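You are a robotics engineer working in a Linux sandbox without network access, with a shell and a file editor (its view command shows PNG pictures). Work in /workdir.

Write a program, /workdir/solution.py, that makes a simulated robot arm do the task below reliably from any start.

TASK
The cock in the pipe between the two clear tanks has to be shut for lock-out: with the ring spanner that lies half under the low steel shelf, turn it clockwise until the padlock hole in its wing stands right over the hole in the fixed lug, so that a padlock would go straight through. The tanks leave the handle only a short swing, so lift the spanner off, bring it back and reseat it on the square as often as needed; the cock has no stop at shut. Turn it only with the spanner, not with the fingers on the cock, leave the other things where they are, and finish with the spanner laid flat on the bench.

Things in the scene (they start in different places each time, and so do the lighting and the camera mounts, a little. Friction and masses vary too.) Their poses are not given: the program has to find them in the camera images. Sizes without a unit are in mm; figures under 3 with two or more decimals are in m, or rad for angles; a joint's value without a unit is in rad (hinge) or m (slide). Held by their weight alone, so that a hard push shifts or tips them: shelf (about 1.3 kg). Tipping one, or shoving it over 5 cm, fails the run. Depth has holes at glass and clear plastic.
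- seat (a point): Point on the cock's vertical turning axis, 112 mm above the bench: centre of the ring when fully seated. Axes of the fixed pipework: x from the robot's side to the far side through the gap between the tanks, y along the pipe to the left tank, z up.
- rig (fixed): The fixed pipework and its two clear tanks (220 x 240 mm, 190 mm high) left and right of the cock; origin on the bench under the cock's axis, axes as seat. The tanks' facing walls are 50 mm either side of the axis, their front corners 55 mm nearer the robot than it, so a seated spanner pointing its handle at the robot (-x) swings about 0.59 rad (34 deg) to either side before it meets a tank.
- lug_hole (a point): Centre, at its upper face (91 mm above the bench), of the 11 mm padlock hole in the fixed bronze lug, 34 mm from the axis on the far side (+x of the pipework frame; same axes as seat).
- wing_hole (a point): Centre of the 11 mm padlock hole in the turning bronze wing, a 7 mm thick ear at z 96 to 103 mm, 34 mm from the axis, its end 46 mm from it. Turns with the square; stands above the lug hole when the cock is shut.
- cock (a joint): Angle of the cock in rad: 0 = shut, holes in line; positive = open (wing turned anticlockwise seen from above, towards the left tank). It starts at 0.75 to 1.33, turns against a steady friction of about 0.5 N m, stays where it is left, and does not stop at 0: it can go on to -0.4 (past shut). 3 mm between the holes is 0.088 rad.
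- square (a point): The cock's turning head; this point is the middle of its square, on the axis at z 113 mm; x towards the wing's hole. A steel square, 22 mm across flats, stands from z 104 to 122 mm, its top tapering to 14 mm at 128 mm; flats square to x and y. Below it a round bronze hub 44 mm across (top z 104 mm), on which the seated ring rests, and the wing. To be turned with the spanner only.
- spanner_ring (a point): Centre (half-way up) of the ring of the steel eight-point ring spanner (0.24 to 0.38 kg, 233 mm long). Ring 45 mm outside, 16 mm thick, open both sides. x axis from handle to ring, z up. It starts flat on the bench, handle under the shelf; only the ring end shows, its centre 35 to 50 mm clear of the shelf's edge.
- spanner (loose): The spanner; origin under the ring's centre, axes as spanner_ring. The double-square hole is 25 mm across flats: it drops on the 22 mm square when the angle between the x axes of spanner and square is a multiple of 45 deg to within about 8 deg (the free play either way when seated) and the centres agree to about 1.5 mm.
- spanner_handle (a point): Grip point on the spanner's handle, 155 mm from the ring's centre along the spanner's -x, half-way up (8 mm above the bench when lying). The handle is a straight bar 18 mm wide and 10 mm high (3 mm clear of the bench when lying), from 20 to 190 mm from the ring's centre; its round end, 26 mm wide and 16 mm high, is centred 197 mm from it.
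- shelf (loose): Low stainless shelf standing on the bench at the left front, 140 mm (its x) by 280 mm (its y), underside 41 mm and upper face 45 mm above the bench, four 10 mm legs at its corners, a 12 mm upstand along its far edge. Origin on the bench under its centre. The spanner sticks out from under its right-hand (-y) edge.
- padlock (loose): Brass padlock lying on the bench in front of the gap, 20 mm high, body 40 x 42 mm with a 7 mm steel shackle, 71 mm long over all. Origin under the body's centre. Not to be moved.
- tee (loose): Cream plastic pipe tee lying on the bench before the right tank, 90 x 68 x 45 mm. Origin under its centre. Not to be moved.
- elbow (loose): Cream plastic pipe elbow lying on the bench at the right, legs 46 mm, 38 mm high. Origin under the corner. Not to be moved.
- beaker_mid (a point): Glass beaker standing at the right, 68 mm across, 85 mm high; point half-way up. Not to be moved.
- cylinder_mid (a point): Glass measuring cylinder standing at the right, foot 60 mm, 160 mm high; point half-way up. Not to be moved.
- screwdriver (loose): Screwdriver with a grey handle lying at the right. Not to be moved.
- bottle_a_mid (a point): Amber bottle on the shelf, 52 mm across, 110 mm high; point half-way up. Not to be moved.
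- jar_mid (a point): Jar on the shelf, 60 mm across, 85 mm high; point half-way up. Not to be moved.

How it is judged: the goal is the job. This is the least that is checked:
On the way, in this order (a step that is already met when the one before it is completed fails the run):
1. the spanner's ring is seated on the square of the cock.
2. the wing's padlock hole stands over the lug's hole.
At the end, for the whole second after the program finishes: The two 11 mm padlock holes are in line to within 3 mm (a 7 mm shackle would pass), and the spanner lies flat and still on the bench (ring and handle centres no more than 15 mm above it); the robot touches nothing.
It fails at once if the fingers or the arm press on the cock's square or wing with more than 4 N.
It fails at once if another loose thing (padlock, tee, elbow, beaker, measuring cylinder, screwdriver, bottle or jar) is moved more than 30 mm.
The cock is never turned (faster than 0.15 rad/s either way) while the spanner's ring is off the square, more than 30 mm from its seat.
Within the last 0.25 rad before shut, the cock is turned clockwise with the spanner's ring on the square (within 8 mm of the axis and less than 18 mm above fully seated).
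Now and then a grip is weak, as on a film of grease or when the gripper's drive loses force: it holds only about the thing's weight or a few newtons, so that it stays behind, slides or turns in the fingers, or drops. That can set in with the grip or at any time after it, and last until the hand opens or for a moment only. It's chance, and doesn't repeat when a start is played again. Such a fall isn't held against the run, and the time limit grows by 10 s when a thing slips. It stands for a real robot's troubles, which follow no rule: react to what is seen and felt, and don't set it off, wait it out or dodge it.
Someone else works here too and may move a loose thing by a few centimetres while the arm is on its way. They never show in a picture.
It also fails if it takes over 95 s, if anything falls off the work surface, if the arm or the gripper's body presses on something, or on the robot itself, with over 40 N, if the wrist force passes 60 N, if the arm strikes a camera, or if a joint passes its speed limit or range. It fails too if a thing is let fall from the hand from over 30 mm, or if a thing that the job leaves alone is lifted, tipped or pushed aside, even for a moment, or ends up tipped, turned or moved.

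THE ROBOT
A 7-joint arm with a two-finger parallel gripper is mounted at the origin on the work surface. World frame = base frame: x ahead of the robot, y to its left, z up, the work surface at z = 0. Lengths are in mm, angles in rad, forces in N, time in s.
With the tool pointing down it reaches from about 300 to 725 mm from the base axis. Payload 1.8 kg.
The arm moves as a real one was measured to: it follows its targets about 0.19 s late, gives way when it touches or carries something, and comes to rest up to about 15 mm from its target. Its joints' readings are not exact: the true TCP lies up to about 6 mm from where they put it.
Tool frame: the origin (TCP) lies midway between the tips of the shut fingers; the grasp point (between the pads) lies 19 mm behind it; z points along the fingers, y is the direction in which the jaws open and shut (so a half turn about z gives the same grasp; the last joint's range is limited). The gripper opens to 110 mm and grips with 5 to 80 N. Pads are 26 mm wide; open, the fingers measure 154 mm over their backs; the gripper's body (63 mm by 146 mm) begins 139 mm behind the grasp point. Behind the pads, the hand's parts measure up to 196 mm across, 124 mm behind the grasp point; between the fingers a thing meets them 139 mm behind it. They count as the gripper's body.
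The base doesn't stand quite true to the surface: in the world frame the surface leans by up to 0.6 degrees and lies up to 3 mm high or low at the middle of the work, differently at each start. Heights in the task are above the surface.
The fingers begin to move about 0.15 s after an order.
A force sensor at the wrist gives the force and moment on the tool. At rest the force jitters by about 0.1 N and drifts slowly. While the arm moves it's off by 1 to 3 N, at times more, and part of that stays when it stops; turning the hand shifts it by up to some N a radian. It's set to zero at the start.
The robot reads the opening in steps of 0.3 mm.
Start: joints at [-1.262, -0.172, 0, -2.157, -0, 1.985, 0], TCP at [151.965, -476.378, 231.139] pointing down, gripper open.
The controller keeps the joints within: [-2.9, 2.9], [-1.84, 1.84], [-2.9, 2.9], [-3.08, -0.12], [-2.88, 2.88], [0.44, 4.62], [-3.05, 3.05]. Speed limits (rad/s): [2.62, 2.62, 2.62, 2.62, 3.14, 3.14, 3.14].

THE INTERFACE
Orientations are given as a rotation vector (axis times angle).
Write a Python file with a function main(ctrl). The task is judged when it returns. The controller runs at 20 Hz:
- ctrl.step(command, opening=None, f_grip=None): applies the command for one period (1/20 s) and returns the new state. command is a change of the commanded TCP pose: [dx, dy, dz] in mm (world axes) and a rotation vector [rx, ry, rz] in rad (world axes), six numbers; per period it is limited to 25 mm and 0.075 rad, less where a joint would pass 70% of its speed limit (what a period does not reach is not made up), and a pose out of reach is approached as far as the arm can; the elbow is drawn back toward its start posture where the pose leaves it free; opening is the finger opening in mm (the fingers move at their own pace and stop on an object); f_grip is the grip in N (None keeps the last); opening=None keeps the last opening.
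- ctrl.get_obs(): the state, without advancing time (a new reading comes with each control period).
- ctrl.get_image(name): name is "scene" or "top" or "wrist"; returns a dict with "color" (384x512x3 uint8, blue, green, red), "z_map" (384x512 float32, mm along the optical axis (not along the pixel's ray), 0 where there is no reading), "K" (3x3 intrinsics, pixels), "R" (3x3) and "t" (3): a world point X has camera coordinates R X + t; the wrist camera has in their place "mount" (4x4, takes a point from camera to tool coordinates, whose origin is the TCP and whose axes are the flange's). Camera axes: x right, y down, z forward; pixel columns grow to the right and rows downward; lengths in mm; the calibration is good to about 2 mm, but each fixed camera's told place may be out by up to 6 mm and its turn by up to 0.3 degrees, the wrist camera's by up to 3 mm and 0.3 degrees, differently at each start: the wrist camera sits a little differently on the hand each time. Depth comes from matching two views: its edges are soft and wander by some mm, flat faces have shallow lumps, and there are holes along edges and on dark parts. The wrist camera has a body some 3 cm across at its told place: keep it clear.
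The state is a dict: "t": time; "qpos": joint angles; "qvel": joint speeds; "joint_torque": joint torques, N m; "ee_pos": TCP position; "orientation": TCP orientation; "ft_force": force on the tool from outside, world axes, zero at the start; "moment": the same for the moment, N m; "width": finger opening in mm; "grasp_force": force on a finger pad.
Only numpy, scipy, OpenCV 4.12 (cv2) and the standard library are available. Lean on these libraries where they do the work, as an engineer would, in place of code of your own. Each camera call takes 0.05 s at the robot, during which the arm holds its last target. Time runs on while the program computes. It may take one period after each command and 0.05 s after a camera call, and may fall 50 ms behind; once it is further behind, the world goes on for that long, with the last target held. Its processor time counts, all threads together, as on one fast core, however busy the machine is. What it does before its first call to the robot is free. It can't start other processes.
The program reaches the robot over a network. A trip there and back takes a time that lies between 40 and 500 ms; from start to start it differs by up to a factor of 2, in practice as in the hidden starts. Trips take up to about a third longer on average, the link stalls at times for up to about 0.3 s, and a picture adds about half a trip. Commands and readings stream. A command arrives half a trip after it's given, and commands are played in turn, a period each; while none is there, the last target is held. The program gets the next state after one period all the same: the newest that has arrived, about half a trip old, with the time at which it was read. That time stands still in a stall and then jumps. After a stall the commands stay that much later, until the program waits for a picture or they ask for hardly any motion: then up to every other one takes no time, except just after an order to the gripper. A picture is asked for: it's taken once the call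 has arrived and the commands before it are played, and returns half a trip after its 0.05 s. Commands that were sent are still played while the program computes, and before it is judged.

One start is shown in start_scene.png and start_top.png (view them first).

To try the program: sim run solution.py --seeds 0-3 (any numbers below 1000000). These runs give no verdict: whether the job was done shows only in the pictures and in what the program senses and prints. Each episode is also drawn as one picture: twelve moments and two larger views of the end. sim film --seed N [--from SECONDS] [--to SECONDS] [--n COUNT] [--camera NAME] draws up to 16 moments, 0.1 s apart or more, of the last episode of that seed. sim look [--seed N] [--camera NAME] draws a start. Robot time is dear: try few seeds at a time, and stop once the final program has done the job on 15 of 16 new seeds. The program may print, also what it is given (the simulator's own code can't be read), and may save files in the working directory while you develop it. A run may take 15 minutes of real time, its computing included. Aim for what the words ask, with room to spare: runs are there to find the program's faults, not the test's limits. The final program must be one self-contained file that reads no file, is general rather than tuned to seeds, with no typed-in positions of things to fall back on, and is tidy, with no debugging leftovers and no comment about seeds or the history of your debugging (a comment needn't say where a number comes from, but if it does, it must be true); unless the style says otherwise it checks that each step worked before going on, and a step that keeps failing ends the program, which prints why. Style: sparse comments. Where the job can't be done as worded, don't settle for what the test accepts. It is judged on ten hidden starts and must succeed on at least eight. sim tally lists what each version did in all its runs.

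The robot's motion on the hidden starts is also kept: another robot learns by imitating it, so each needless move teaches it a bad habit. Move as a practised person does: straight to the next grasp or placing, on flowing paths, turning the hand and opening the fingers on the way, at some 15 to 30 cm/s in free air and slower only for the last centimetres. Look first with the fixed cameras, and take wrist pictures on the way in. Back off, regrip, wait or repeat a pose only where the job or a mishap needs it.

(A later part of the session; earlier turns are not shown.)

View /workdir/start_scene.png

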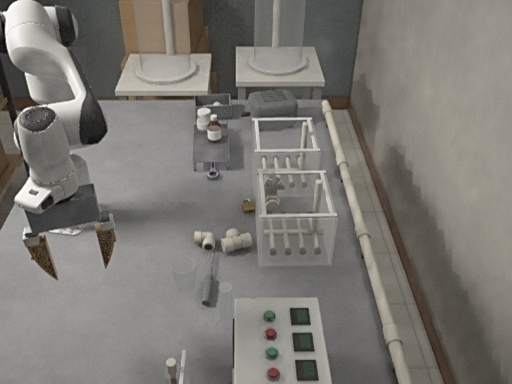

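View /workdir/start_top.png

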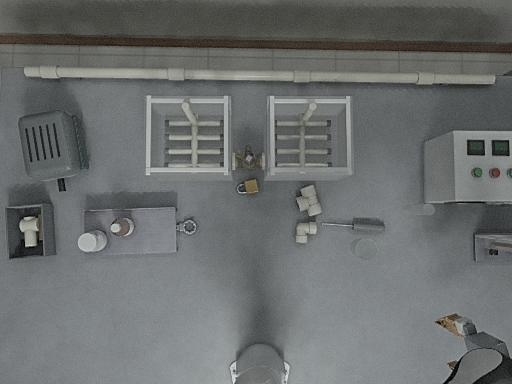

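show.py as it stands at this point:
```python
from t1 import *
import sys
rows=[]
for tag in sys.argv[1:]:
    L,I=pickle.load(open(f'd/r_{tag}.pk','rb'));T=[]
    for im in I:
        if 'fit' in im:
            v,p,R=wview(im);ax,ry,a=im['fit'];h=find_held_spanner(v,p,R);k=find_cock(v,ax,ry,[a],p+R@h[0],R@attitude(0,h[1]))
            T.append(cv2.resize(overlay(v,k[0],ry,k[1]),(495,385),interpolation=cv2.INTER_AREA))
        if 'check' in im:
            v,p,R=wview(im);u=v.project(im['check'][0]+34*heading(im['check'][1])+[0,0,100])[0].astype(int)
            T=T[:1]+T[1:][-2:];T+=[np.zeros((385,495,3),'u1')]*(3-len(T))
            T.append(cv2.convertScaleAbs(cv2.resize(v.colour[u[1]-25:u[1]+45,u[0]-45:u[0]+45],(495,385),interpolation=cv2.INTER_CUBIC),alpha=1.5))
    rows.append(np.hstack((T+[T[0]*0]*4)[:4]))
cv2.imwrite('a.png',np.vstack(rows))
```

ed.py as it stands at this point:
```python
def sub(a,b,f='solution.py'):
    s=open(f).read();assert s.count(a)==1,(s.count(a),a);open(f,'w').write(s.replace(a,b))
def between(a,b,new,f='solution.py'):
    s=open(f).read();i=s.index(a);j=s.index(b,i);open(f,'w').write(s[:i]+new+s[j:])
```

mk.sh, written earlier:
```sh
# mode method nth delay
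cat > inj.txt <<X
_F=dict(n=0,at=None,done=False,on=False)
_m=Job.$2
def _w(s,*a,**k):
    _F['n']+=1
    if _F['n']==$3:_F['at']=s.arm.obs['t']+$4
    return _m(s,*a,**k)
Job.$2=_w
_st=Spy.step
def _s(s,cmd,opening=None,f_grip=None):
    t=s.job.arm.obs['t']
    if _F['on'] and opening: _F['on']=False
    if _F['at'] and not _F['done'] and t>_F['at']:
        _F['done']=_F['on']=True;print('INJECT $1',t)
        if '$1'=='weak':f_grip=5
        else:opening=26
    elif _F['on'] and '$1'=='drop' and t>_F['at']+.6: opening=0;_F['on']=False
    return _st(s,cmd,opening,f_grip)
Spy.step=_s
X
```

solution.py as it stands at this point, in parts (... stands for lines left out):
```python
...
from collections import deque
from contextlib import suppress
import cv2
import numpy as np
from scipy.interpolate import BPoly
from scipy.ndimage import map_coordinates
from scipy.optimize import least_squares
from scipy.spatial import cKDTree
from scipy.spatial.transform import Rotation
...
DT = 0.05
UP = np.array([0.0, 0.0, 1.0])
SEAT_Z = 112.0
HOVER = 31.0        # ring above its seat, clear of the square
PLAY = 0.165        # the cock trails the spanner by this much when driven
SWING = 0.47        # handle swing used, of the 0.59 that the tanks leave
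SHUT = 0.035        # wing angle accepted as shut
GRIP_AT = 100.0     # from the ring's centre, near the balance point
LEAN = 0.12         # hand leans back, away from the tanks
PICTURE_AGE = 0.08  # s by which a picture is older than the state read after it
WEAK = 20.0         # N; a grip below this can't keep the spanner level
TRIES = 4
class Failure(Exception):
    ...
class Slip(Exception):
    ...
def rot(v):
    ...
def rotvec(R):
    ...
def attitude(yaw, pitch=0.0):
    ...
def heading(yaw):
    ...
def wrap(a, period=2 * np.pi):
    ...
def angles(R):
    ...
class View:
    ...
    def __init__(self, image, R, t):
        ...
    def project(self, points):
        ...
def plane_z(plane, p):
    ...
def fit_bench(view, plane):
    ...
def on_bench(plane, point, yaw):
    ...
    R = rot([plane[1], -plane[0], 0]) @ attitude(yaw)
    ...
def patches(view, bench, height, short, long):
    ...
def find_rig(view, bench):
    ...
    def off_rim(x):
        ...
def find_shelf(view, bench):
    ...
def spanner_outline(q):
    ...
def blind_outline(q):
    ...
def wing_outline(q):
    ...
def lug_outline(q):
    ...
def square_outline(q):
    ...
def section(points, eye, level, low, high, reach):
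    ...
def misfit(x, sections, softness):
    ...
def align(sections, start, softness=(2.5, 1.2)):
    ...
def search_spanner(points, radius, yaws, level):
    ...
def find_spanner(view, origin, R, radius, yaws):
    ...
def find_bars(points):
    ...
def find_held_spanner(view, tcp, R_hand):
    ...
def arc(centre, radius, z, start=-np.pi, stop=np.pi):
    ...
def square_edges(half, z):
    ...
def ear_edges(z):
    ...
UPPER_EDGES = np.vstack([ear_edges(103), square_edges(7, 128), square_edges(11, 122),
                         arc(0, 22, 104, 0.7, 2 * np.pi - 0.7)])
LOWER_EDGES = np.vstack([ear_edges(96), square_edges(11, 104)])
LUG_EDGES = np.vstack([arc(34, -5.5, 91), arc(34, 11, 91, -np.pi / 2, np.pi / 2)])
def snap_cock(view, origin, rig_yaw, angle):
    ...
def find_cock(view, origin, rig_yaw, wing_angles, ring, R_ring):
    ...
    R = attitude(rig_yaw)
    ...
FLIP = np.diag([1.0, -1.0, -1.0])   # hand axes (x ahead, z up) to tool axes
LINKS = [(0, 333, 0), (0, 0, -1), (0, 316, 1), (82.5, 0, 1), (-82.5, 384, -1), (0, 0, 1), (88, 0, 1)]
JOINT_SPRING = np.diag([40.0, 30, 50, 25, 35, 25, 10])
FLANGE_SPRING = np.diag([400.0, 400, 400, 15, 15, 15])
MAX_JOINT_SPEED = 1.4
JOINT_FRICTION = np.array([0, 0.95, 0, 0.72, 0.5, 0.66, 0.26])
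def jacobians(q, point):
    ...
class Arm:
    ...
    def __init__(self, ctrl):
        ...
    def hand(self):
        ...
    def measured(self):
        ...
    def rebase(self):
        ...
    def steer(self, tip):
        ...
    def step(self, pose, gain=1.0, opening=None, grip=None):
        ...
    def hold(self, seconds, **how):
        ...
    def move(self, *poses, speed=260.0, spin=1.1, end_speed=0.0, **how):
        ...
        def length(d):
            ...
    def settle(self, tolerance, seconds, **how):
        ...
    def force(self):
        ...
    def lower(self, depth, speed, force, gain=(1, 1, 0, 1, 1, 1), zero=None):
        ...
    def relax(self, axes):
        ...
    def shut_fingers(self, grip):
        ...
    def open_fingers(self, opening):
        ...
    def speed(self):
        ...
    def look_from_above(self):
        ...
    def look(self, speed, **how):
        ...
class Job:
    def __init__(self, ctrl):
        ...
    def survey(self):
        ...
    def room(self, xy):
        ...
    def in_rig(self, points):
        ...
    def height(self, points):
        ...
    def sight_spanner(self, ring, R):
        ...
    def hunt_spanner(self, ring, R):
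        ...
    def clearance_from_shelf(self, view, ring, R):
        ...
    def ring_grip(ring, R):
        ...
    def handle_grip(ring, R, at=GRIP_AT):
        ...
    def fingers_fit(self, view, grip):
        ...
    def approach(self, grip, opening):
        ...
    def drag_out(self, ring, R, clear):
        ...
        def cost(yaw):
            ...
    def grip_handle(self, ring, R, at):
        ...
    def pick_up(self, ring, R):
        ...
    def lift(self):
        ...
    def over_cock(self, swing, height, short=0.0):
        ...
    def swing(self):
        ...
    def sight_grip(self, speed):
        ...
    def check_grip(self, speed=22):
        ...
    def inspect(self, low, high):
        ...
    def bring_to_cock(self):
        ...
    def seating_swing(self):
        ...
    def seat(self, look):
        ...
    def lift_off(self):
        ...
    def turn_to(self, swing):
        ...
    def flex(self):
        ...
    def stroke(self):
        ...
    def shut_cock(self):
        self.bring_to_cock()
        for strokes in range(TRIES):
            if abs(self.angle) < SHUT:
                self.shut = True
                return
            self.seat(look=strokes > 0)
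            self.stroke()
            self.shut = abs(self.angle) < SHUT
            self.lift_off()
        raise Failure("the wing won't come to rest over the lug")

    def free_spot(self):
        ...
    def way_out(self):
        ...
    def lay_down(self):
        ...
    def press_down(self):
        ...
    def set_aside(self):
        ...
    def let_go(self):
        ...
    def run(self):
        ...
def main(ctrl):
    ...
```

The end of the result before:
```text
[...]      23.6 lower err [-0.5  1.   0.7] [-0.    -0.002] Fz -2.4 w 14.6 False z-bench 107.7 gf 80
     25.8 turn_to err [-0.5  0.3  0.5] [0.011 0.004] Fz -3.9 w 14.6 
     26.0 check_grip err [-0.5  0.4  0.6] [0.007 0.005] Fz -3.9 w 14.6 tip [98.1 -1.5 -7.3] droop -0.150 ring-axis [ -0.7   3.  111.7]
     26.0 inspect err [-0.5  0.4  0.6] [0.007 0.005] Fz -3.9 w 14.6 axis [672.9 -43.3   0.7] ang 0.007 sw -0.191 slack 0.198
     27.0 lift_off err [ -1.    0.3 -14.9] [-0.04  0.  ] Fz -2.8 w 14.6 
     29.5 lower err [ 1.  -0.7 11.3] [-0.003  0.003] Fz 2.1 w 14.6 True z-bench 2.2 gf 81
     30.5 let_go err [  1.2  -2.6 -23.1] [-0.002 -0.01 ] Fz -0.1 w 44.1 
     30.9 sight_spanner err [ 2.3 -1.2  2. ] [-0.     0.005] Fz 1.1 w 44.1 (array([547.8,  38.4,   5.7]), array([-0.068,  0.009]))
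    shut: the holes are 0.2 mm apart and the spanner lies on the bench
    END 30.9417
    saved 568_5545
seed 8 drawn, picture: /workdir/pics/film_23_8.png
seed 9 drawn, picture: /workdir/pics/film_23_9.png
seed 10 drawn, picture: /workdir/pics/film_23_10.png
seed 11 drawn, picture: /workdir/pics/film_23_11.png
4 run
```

```bash
cd /workdir; python3 show.py 94_5559 534_5657 142_5344 568_5545; cat > t5.py <<'E'
import pickle,sys,numpy as np
for tag in sys.argv[1:]:
    L,I=pickle.load(open(f'd/r_{tag}.pk','rb'));w=np.array([l[0]['width'] for l in L]);g=np.array([l[0]['grasp_force'] for l in L])
    for k in range(5,len(L)-5):
        if 13<w[k-1]<16 and w[k]<13 and g[k-3]>60:print(tag,L[k][0]['t'],w[k-3:k+4].round(1),g[k-3:k+4].round())
E
python3 t5.py 94_5559 534_5657 142_5344 568_5545 568_5556
```

View /workdir/a.png

```text
94_5559 11.725 [14.6 14.6 14.6 12.3 13.7 14.  14. ] [82. 82. 82. 54. 37. 36. 35.]
142_5344 13.2333 [14.6 13.1 15.5  9.9  9.3  9.3  9.3] [80. 34. 17. 80. 80. 80. 80.]
568_5556 12.9333 [14.6 14.6 13.7 12.8  9.9  9.6  9.6] [80. 80. 30. 73. 80. 80. 80.]
```

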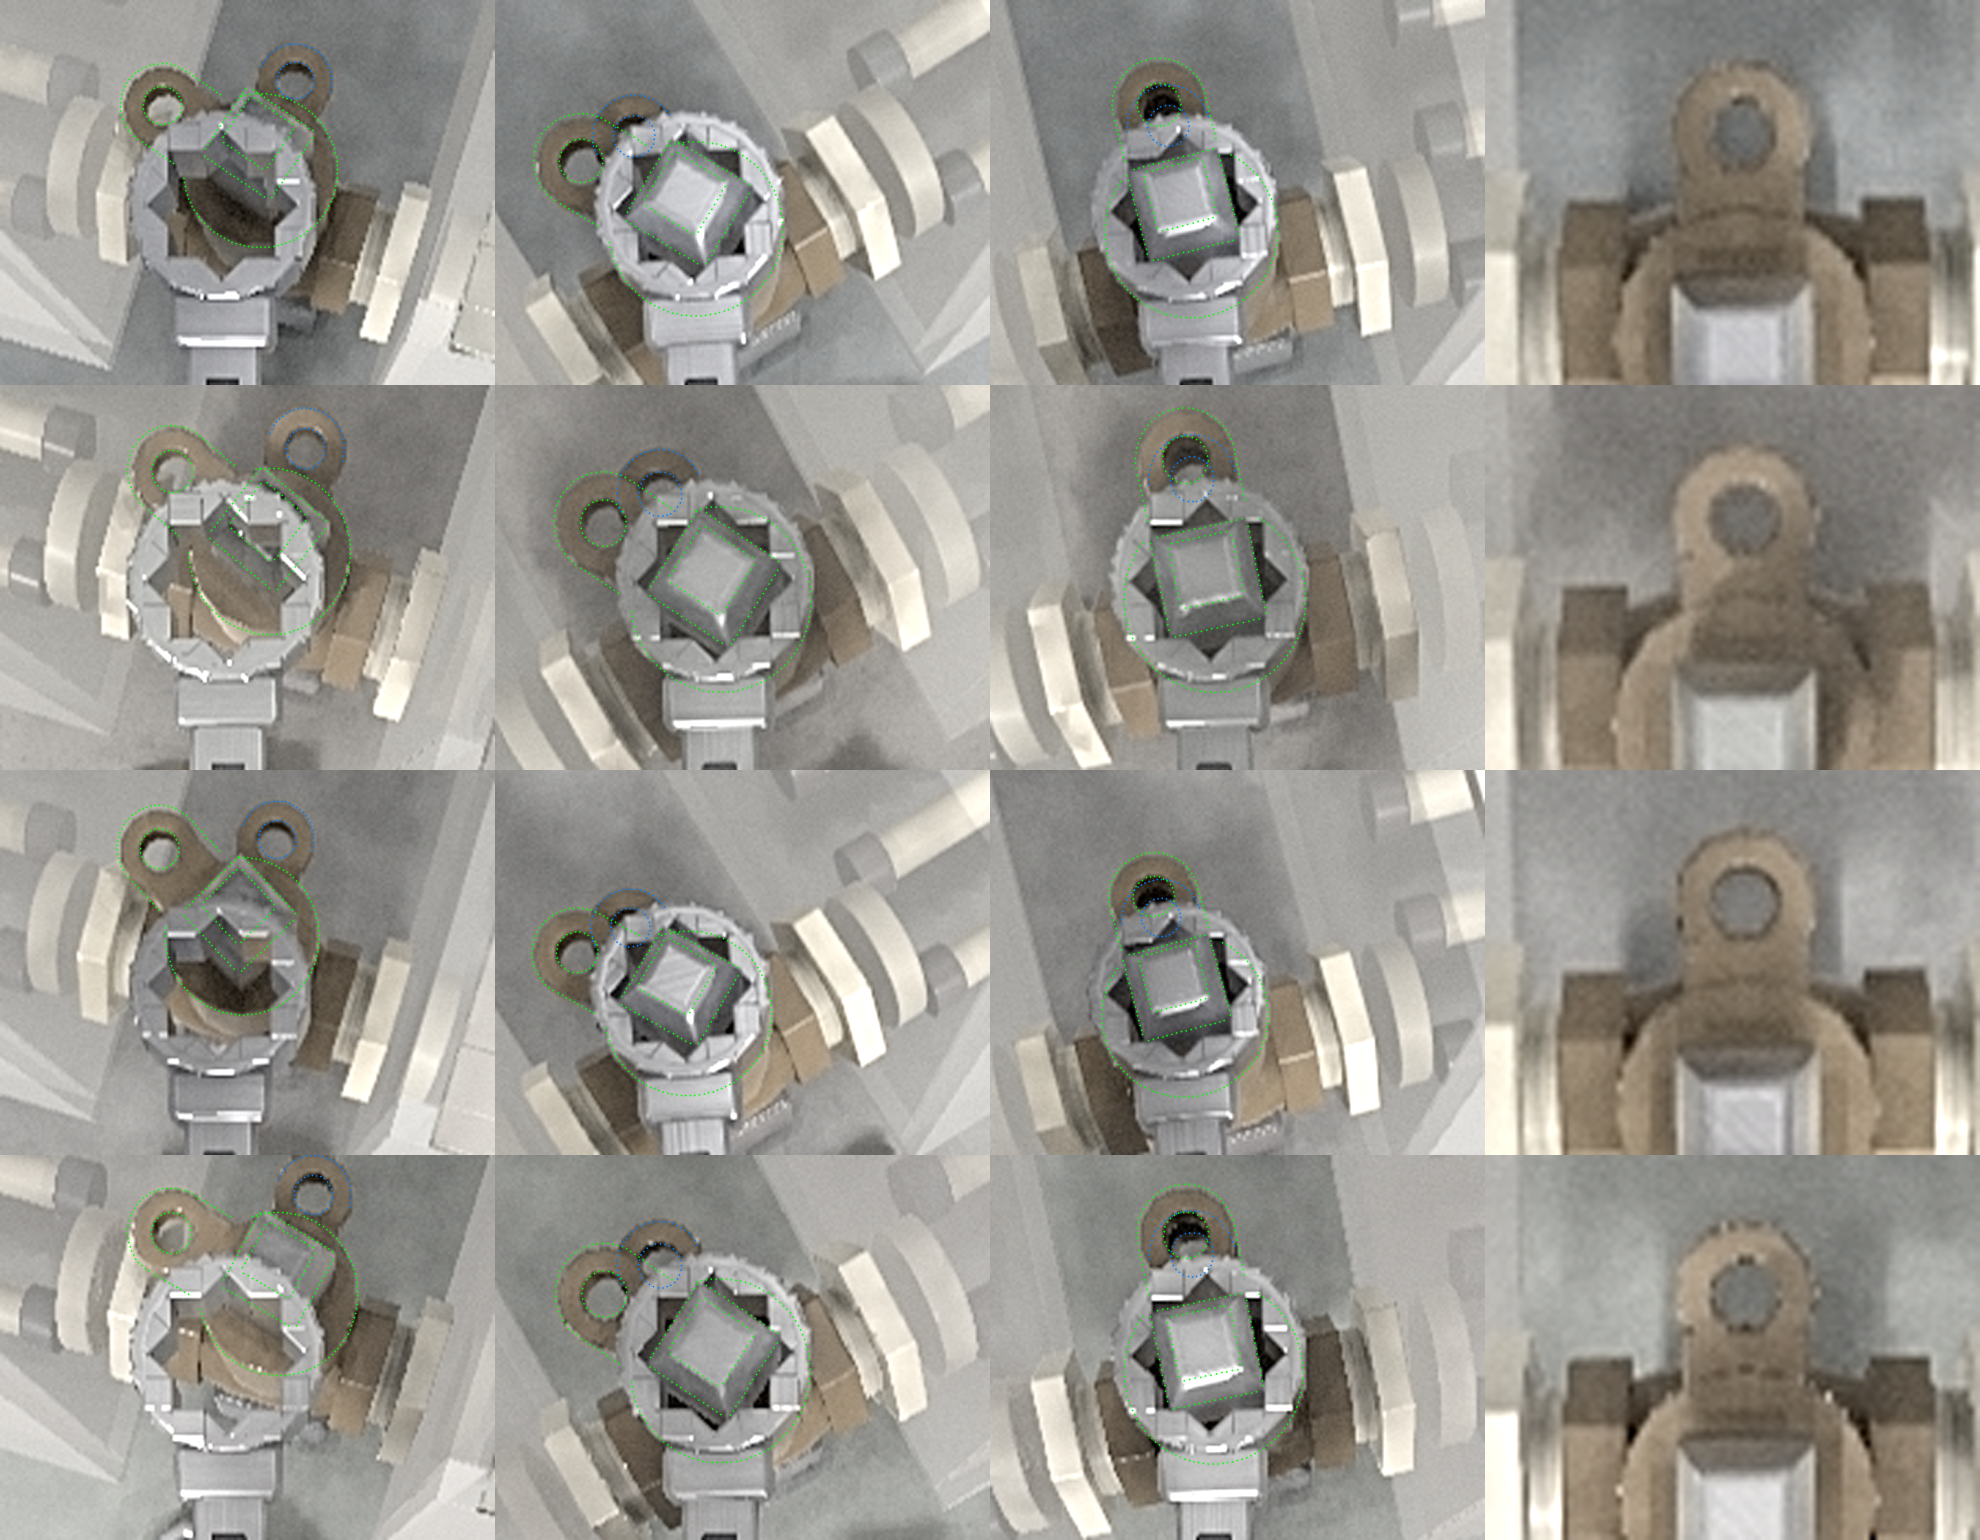

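```bash
cd /workdir; python3 -c "
from ed import *
sub('for strokes in range(TRIES):','for strokes in range(TRIES + 1):')"
cat > inj.sh <<'E'
# seed mode method nth delay
sh mk.sh $2 $3 $4 $5; cat solution.py harness.txt > dev$1.py; sed -i "/^#EXTRA/r inj.txt" dev$1.py
(sim run dev$1.py --seeds $1 > log$1.txt 2>&1; rm dev$1.py) &
E
. ./inj.sh 12 drop bring_to_cock 1 1.6; . ./inj.sh 13 drop stroke 1 1.0; . ./inj.sh 14 drop lay_down 1 0.55;  . ./inj.sh 15 weak stroke 2 0.8; wait
for s in 12 13 14 15; do awk '/INJECT/{p=1} NR<3||p' log$s.txt | grep -vE 'clearance|settle err| seat err|lay_down err'; done
```

```text
seed 12: ran (42.92 s, 1.07 s of it while the program computed)
  peaks (forces smoothed over 0.04 s; joint_speed as a share of its limit): {'wrist_N': 7.18, 'joint_speed': 0.5}
    INJECT drop 13.5917
    the grip has gone weak: taking a new grip
     14.5 set_aside raised Slip('the spanner has left the fingers') tip [98.5 -0.8 -3.4] gf 0
     15.6 let_go err [  1.3  -1.  -18.3] [ 0.006 -0.006] Fz 0.3 w 44.1 
     16.0 sight_spanner err [ 2.4 -3.6  2.4] [0.003 0.004] Fz 0.8 w 44.1 (array([564.9,  50. ,  13.3]), array([0.137, 0.011]))
     17.4 sight_spanner err [-3.8  0.9 -6.6] [-0.008 -0.011] Fz -0.8 w 40.0 (array([563.5,  51.4,  33.8]), array([0.136, 0.096]))
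     19.4 lower err [-0.3 -0.   0.7] [-0. -0.] Fz 0.6 w 35.9 False z-bench 9.3 gf 0
     20.1 shut_fingers err [-0.8 -0.2 -2. ] [-0.001 -0.002] Fz 0.1 w 15.2 15.184 z-bench 7.3 gf 19
    no firm grip on the handle
     20.9 shut_fingers err [-0.8 -0.6 -2. ] [-0.001 -0.002] Fz 1.9 w 9.9 9.927999999999999 z-bench 7.3 gf 80
     20.9 grip_handle err [ 0.  -0.1 -2.2] [-0.001 -0.002] Fz 1.9 w 9.9 
     21.5 lift err [ -2.7   1.9 -44.9] [-0.     0.035] Fz -4.9 w 9.9 
     21.7 check_grip err [  0.9   3.8 -15.9] [0.002 0.003] Fz -4.9 w 9.9 tip [99.5 -0.4 -5.3] droop -0.169 ring-axis [-82.4 -21.3  62.3]
     23.1 check_grip err [-0.2 -4.2 -3.8] [-0.    -0.009] Fz -3.4 w 9.9 tip [99.8 -0.6 -5.2] droop -0.165 ring-axis [-28.   -7.1 145. ]
     23.1 inspect err [-0.2 -4.2 -3.8] [-0.    -0.009] Fz -3.4 w 9.9 axis [649.5  71.    6.9] ang 0.971 sw 0.300 slack -0.114
     25.7 lower err [-1.   0.1  3.5] [-0.001 -0.   ] Fz -2.6 w 9.9 False z-bench 105.5 gf 80
     27.7 turn_to err [-2.6 -5.4  0.5] [ 0.012 -0.001] Fz -2.1 w 9.9 
     27.8 check_grip err [-2.6 -5.3  0.6] [ 0.009 -0.001] Fz -2.1 w 9.9 tip [99.6 -0.6 -2.7] droop -0.136 ring-axis [ -0.4   0.4 115.8]
     27.8 inspect err [-2.6 -5.3  0.6] [ 0.009 -0.001] Fz -2.1 w 9.9 axis [649.5  71.    6.9] ang 0.492 sw -0.546 slack 0.253
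     28.8 lift_off err [  1.6  -2.3 -13. ] [-0.046  0.   ] Fz -2.8 w 9.9 
     30.6 check_grip err [-1.5 -1.8  2.2] [-0.006  0.008] Fz -3.3 w 9.9 tip [99.5 -0.  -5. ] droop -0.164 ring-axis [ -1.8  -1.9 141.5]
     31.7 lower err [-0.3 -0.9  2.3] [-0.001 -0.001] Fz -2.3 w 9.9 False z-bench 103.0 gf 80
     33.7 turn_to err [-1.9 -4.6  0.6] [ 0.01  -0.005] Fz -1.5 w 9.9 
     34.0 check_grip err [-1.9 -4.4  0.6] [ 0.002 -0.005] Fz -1.5 w 9.9 tip [100.1  -0.   -0.8] droop -0.117 ring-axis [ -0.6  -0.2 116.8]
     34.0 inspect err [-1.9 -4.4  0.6] [ 0.002 -0.005] Fz -1.5 w 9.9 axis [649.5  71.    6.9] ang -0.000 sw -0.244 slack 0.244
     35.0 lift_off err [  0.5  -0.7 -13.8] [-0.045 -0.006] Fz -3.3 w 9.9 
     37.5 lower err [ 0.5  0.4 11.3] [-0.     0.007] Fz 2.7 w 9.9 True z-bench -0.7 gf 80
     38.5 let_go err [  3.2  -0.5 -19.5] [ 0.    -0.013] Fz 1.0 w 44.1 
     39.0 sight_spanner err [ 5.3 -0.9  4.9] [0.001 0.004] Fz 0.6 w 44.1 (array([516. ,   4.9,  12.7]), array([-0.066,  0.013]))
    shut: the holes are 0.0 mm apart and the spanner lies on the bench
    END 38.9667
    saved 314_5578
seed 12 drawn, picture: /workdir/pics/film_24_12.png
1 run
seed 13: ran (39.23 s, 1.27 s of it while the program computed)
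  peaks (forces smoothed over 0.04 s; joint_speed as a share of its limit): {'wrist_N': 6.88, 'joint_speed': 0.53}
    INJECT drop 18.2583
     18.7 turn_to err [-1.7 -4.8  1.2] [ 0.009 -0.002] Fz -1.7 w 26.0 
     18.9 check_grip err [-2.2 -5.9  1.5] [-0.001 -0.002] Fz -1.5 w 26.0 tip [96.1 -2.2 -5.3] droop -0.117 ring-axis [ -1.3   1.9 113.6]
     18.9 inspect err [-2.2 -5.9  1.5] [-0.001 -0.002] Fz -1.5 w 26.0 axis [687.4  50.2   4.2] ang 0.562 sw -0.509 slack 0.286
     20.0 lift_off err [  1.9  -3.9 -12.9] [-0.038  0.001] Fz -3.5 w 14.6 
     21.9 check_grip err [ 0.5  0.3 -2.1] [-0.001 -0.004] Fz -3.0 w 14.6 tip [96.8  2.  -5.8] droop -0.125 ring-axis [ -0.9   3.9 139.1]
     23.1 lower err [-0.8  0.6  7.6] [ 0.001 -0.001] Fz -3.9 w 14.6 False z-bench 114.5 gf 79
     24.1 lift_off err [  0.7  -1.4 -15.8] [-0.012 -0.002] Fz -4.1 w 14.6 
     25.6 check_grip err [-3.   1.2  1.1] [0.002 0.001] Fz -3.0 w 14.6 tip [96.7  2.2 -5.8] droop -0.125 ring-axis [-30.9  -1.  148.9]
     25.6 inspect err [-3.   1.2  1.1] [0.002 0.001] Fz -3.0 w 14.6 axis [688.   50.6   3.3] ang 0.537 sw 0.302 slack 0.235
     27.6 lower err [-0.9  0.1  0.6] [ 0.001 -0.003] Fz -3.0 w 14.6 False z-bench 107.9 gf 79
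     29.7 turn_to err [-1.2 -0.9  0.9] [0.011 0.007] Fz -3.5 w 14.6 
     29.8 check_grip err [-1.1 -0.9  0.8] [0.008 0.005] Fz -3.5 w 14.6 tip [96.7  2.2 -7. ] droop -0.137 ring-axis [ -1.6   0.4 112.6]
     29.8 inspect err [-1.1 -0.9  0.8] [0.008 0.005] Fz -3.5 w 14.6 axis [688.   50.6   3.3] ang 0.049 sw -0.204 slack 0.254
     30.4 turn_to err [-1.2 -0.7  0.1] [ 0.012 -0.001] Fz -3.0 w 14.6 
     30.6 check_grip err [-1.2 -0.6 -0.2] [ 0.002 -0.004] Fz -2.7 w 14.6 tip [96.8  2.2 -6.1] droop -0.127 ring-axis [ -1.6   0.5 112.6]
     30.6 inspect err [-1.2 -0.6 -0.2] [ 0.002 -0.004] Fz -2.7 w 14.6 axis [688.   50.6   3.3] ang 0.010 sw -0.245 slack 0.255
     31.6 lift_off err [  0.6  -1.7 -14.7] [-0.052 -0.002] Fz -4.2 w 14.6 
     34.1 lower err [ 0.7  0.4 11.5] [-0.001  0.006] Fz 5.3 w 14.6 True z-bench 2.6 gf 79
     35.1 let_go err [  3.5   1.7 -17.9] [-0.001 -0.01 ] Fz 0.6 w 44.1 
     35.5 sight_spanner err [5.  1.8 4. ] [-0.002  0.004] Fz 0.8 w 44.1 (array([555.2, -20.8,  10.2]), array([-0.023,  0.003]))
    shut: the holes are 0.3 mm apart and the spanner lies on the bench
    END 35.4833
    saved 500_5551
seed 13 drawn, picture: /workdir/pics/film_26_13.png
1 run
seed 14: ran (34.17 s, 0.79 s of it while the program computed)
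  peaks (forces smoothed over 0.04 s; joint_speed as a share of its limit): {'wrist_N': 7.29, 'joint_speed': 0.55}
    INJECT drop 28.1333
     28.5 lay_down raised Slip('the grip has gone weak') tip [96.8 -0.  -7. ] gf 0
    the grip has gone weak: taking a new grip
     29.1 press_down raised Slip('the spanner has left the fingers') tip [96.8 -0.  -7. ] gf 0
     29.1 set_aside raised Slip('the spanner has left the fingers') tip [96.8 -0.  -7. ] gf 0
     30.1 let_go err [  3.2   0.9 -15.9] [-0.002 -0.003] Fz -0.4 w 44.1 
     30.5 sight_spanner err [3.6 1.  5.1] [-0.002  0.009] Fz 0.5 w 44.1 (array([559.7,  12.3,   9.6]), array([0.214, 0.009]))
    shut: the holes are 0.9 mm apart and the spanner lies on the bench
    END 30.4667
    saved 223_5344
seed 14 drawn, picture: /workdir/pics/film_25_14.png
1 run
seed 15: ran (42.62 s, 1.11 s of it while the program computed)
  peaks (forces smoothed over 0.04 s; joint_speed as a share of its limit): {'wrist_N': 6.72, 'joint_speed': 0.49}
    INJECT weak 29.7167
     30.7 turn_to err [-0.5 -9.6  0.5] [ 0.01  -0.001] Fz -1.3 w 18.1 
     30.8 check_grip err [-0.5 -9.4  0.3] [ 0.004 -0.003] Fz -1.3 w 18.1 tip [99.8  2.6 -4.5] droop -0.149 ring-axis [  1.4   1.2 112. ]
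     30.8 inspect err [-0.5 -9.4  0.3] [ 0.004 -0.003] Fz -1.3 w 18.1 axis [674.4  47.4   3.3] ang 0.071 sw -0.236 slack 0.307
     31.5 turn_to err [ -1.  -10.    0.3] [ 0.012 -0.004] Fz -1.3 w 18.1 
     31.7 check_grip err [-0.8 -9.   0.2] [ 0.002 -0.004] Fz -1.3 w 17.8 tip [99.5  2.6 -4.3] droop -0.145 ring-axis [  1.3   1.1 111.9]
     31.7 inspect err [-0.8 -9.   0.2] [ 0.002 -0.004] Fz -1.3 w 17.8 axis [674.4  47.4   3.3] ang 0.013 sw -0.299 slack 0.312
     32.7 lift_off err [  2.5  -1.3 -15.1] [-0.051 -0.002] Fz -2.7 w 17.2 
     32.8 lay_down raised Slip('the grip has gone weak') tip [99.5  2.6 -4.3] gf 5
    the grip has gone weak: taking a new grip
     33.3 lift err [-3.6 -0.5  2. ] [0.021 0.006] Fz -1.6 w 17.2 
     37.6 press_down err [0. 0. 0.] [-0.005  0.001] Fz -1.3 w 17.2 
     37.6 set_aside err [0. 0. 0.] [-0.005  0.001] Fz -1.3 w 17.2 
     38.6 let_go err [ -0.   -1.5 -16.1] [-0.005 -0.001] Fz 1.0 w 44.1 
     38.9 sight_spanner err [ 1.6 -0.5  4.4] [-0.004  0.009] Fz 1.0 w 44.1 (array([546.3, 120.4,   9.6]), array([-0.086,  0.004]))
    shut: the holes are 0.4 mm apart and the spanner lies on the bench
    END 38.9417
    saved 482_5464
seed 15 drawn, picture: /workdir/pics/film_27_15.png
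1 run
```

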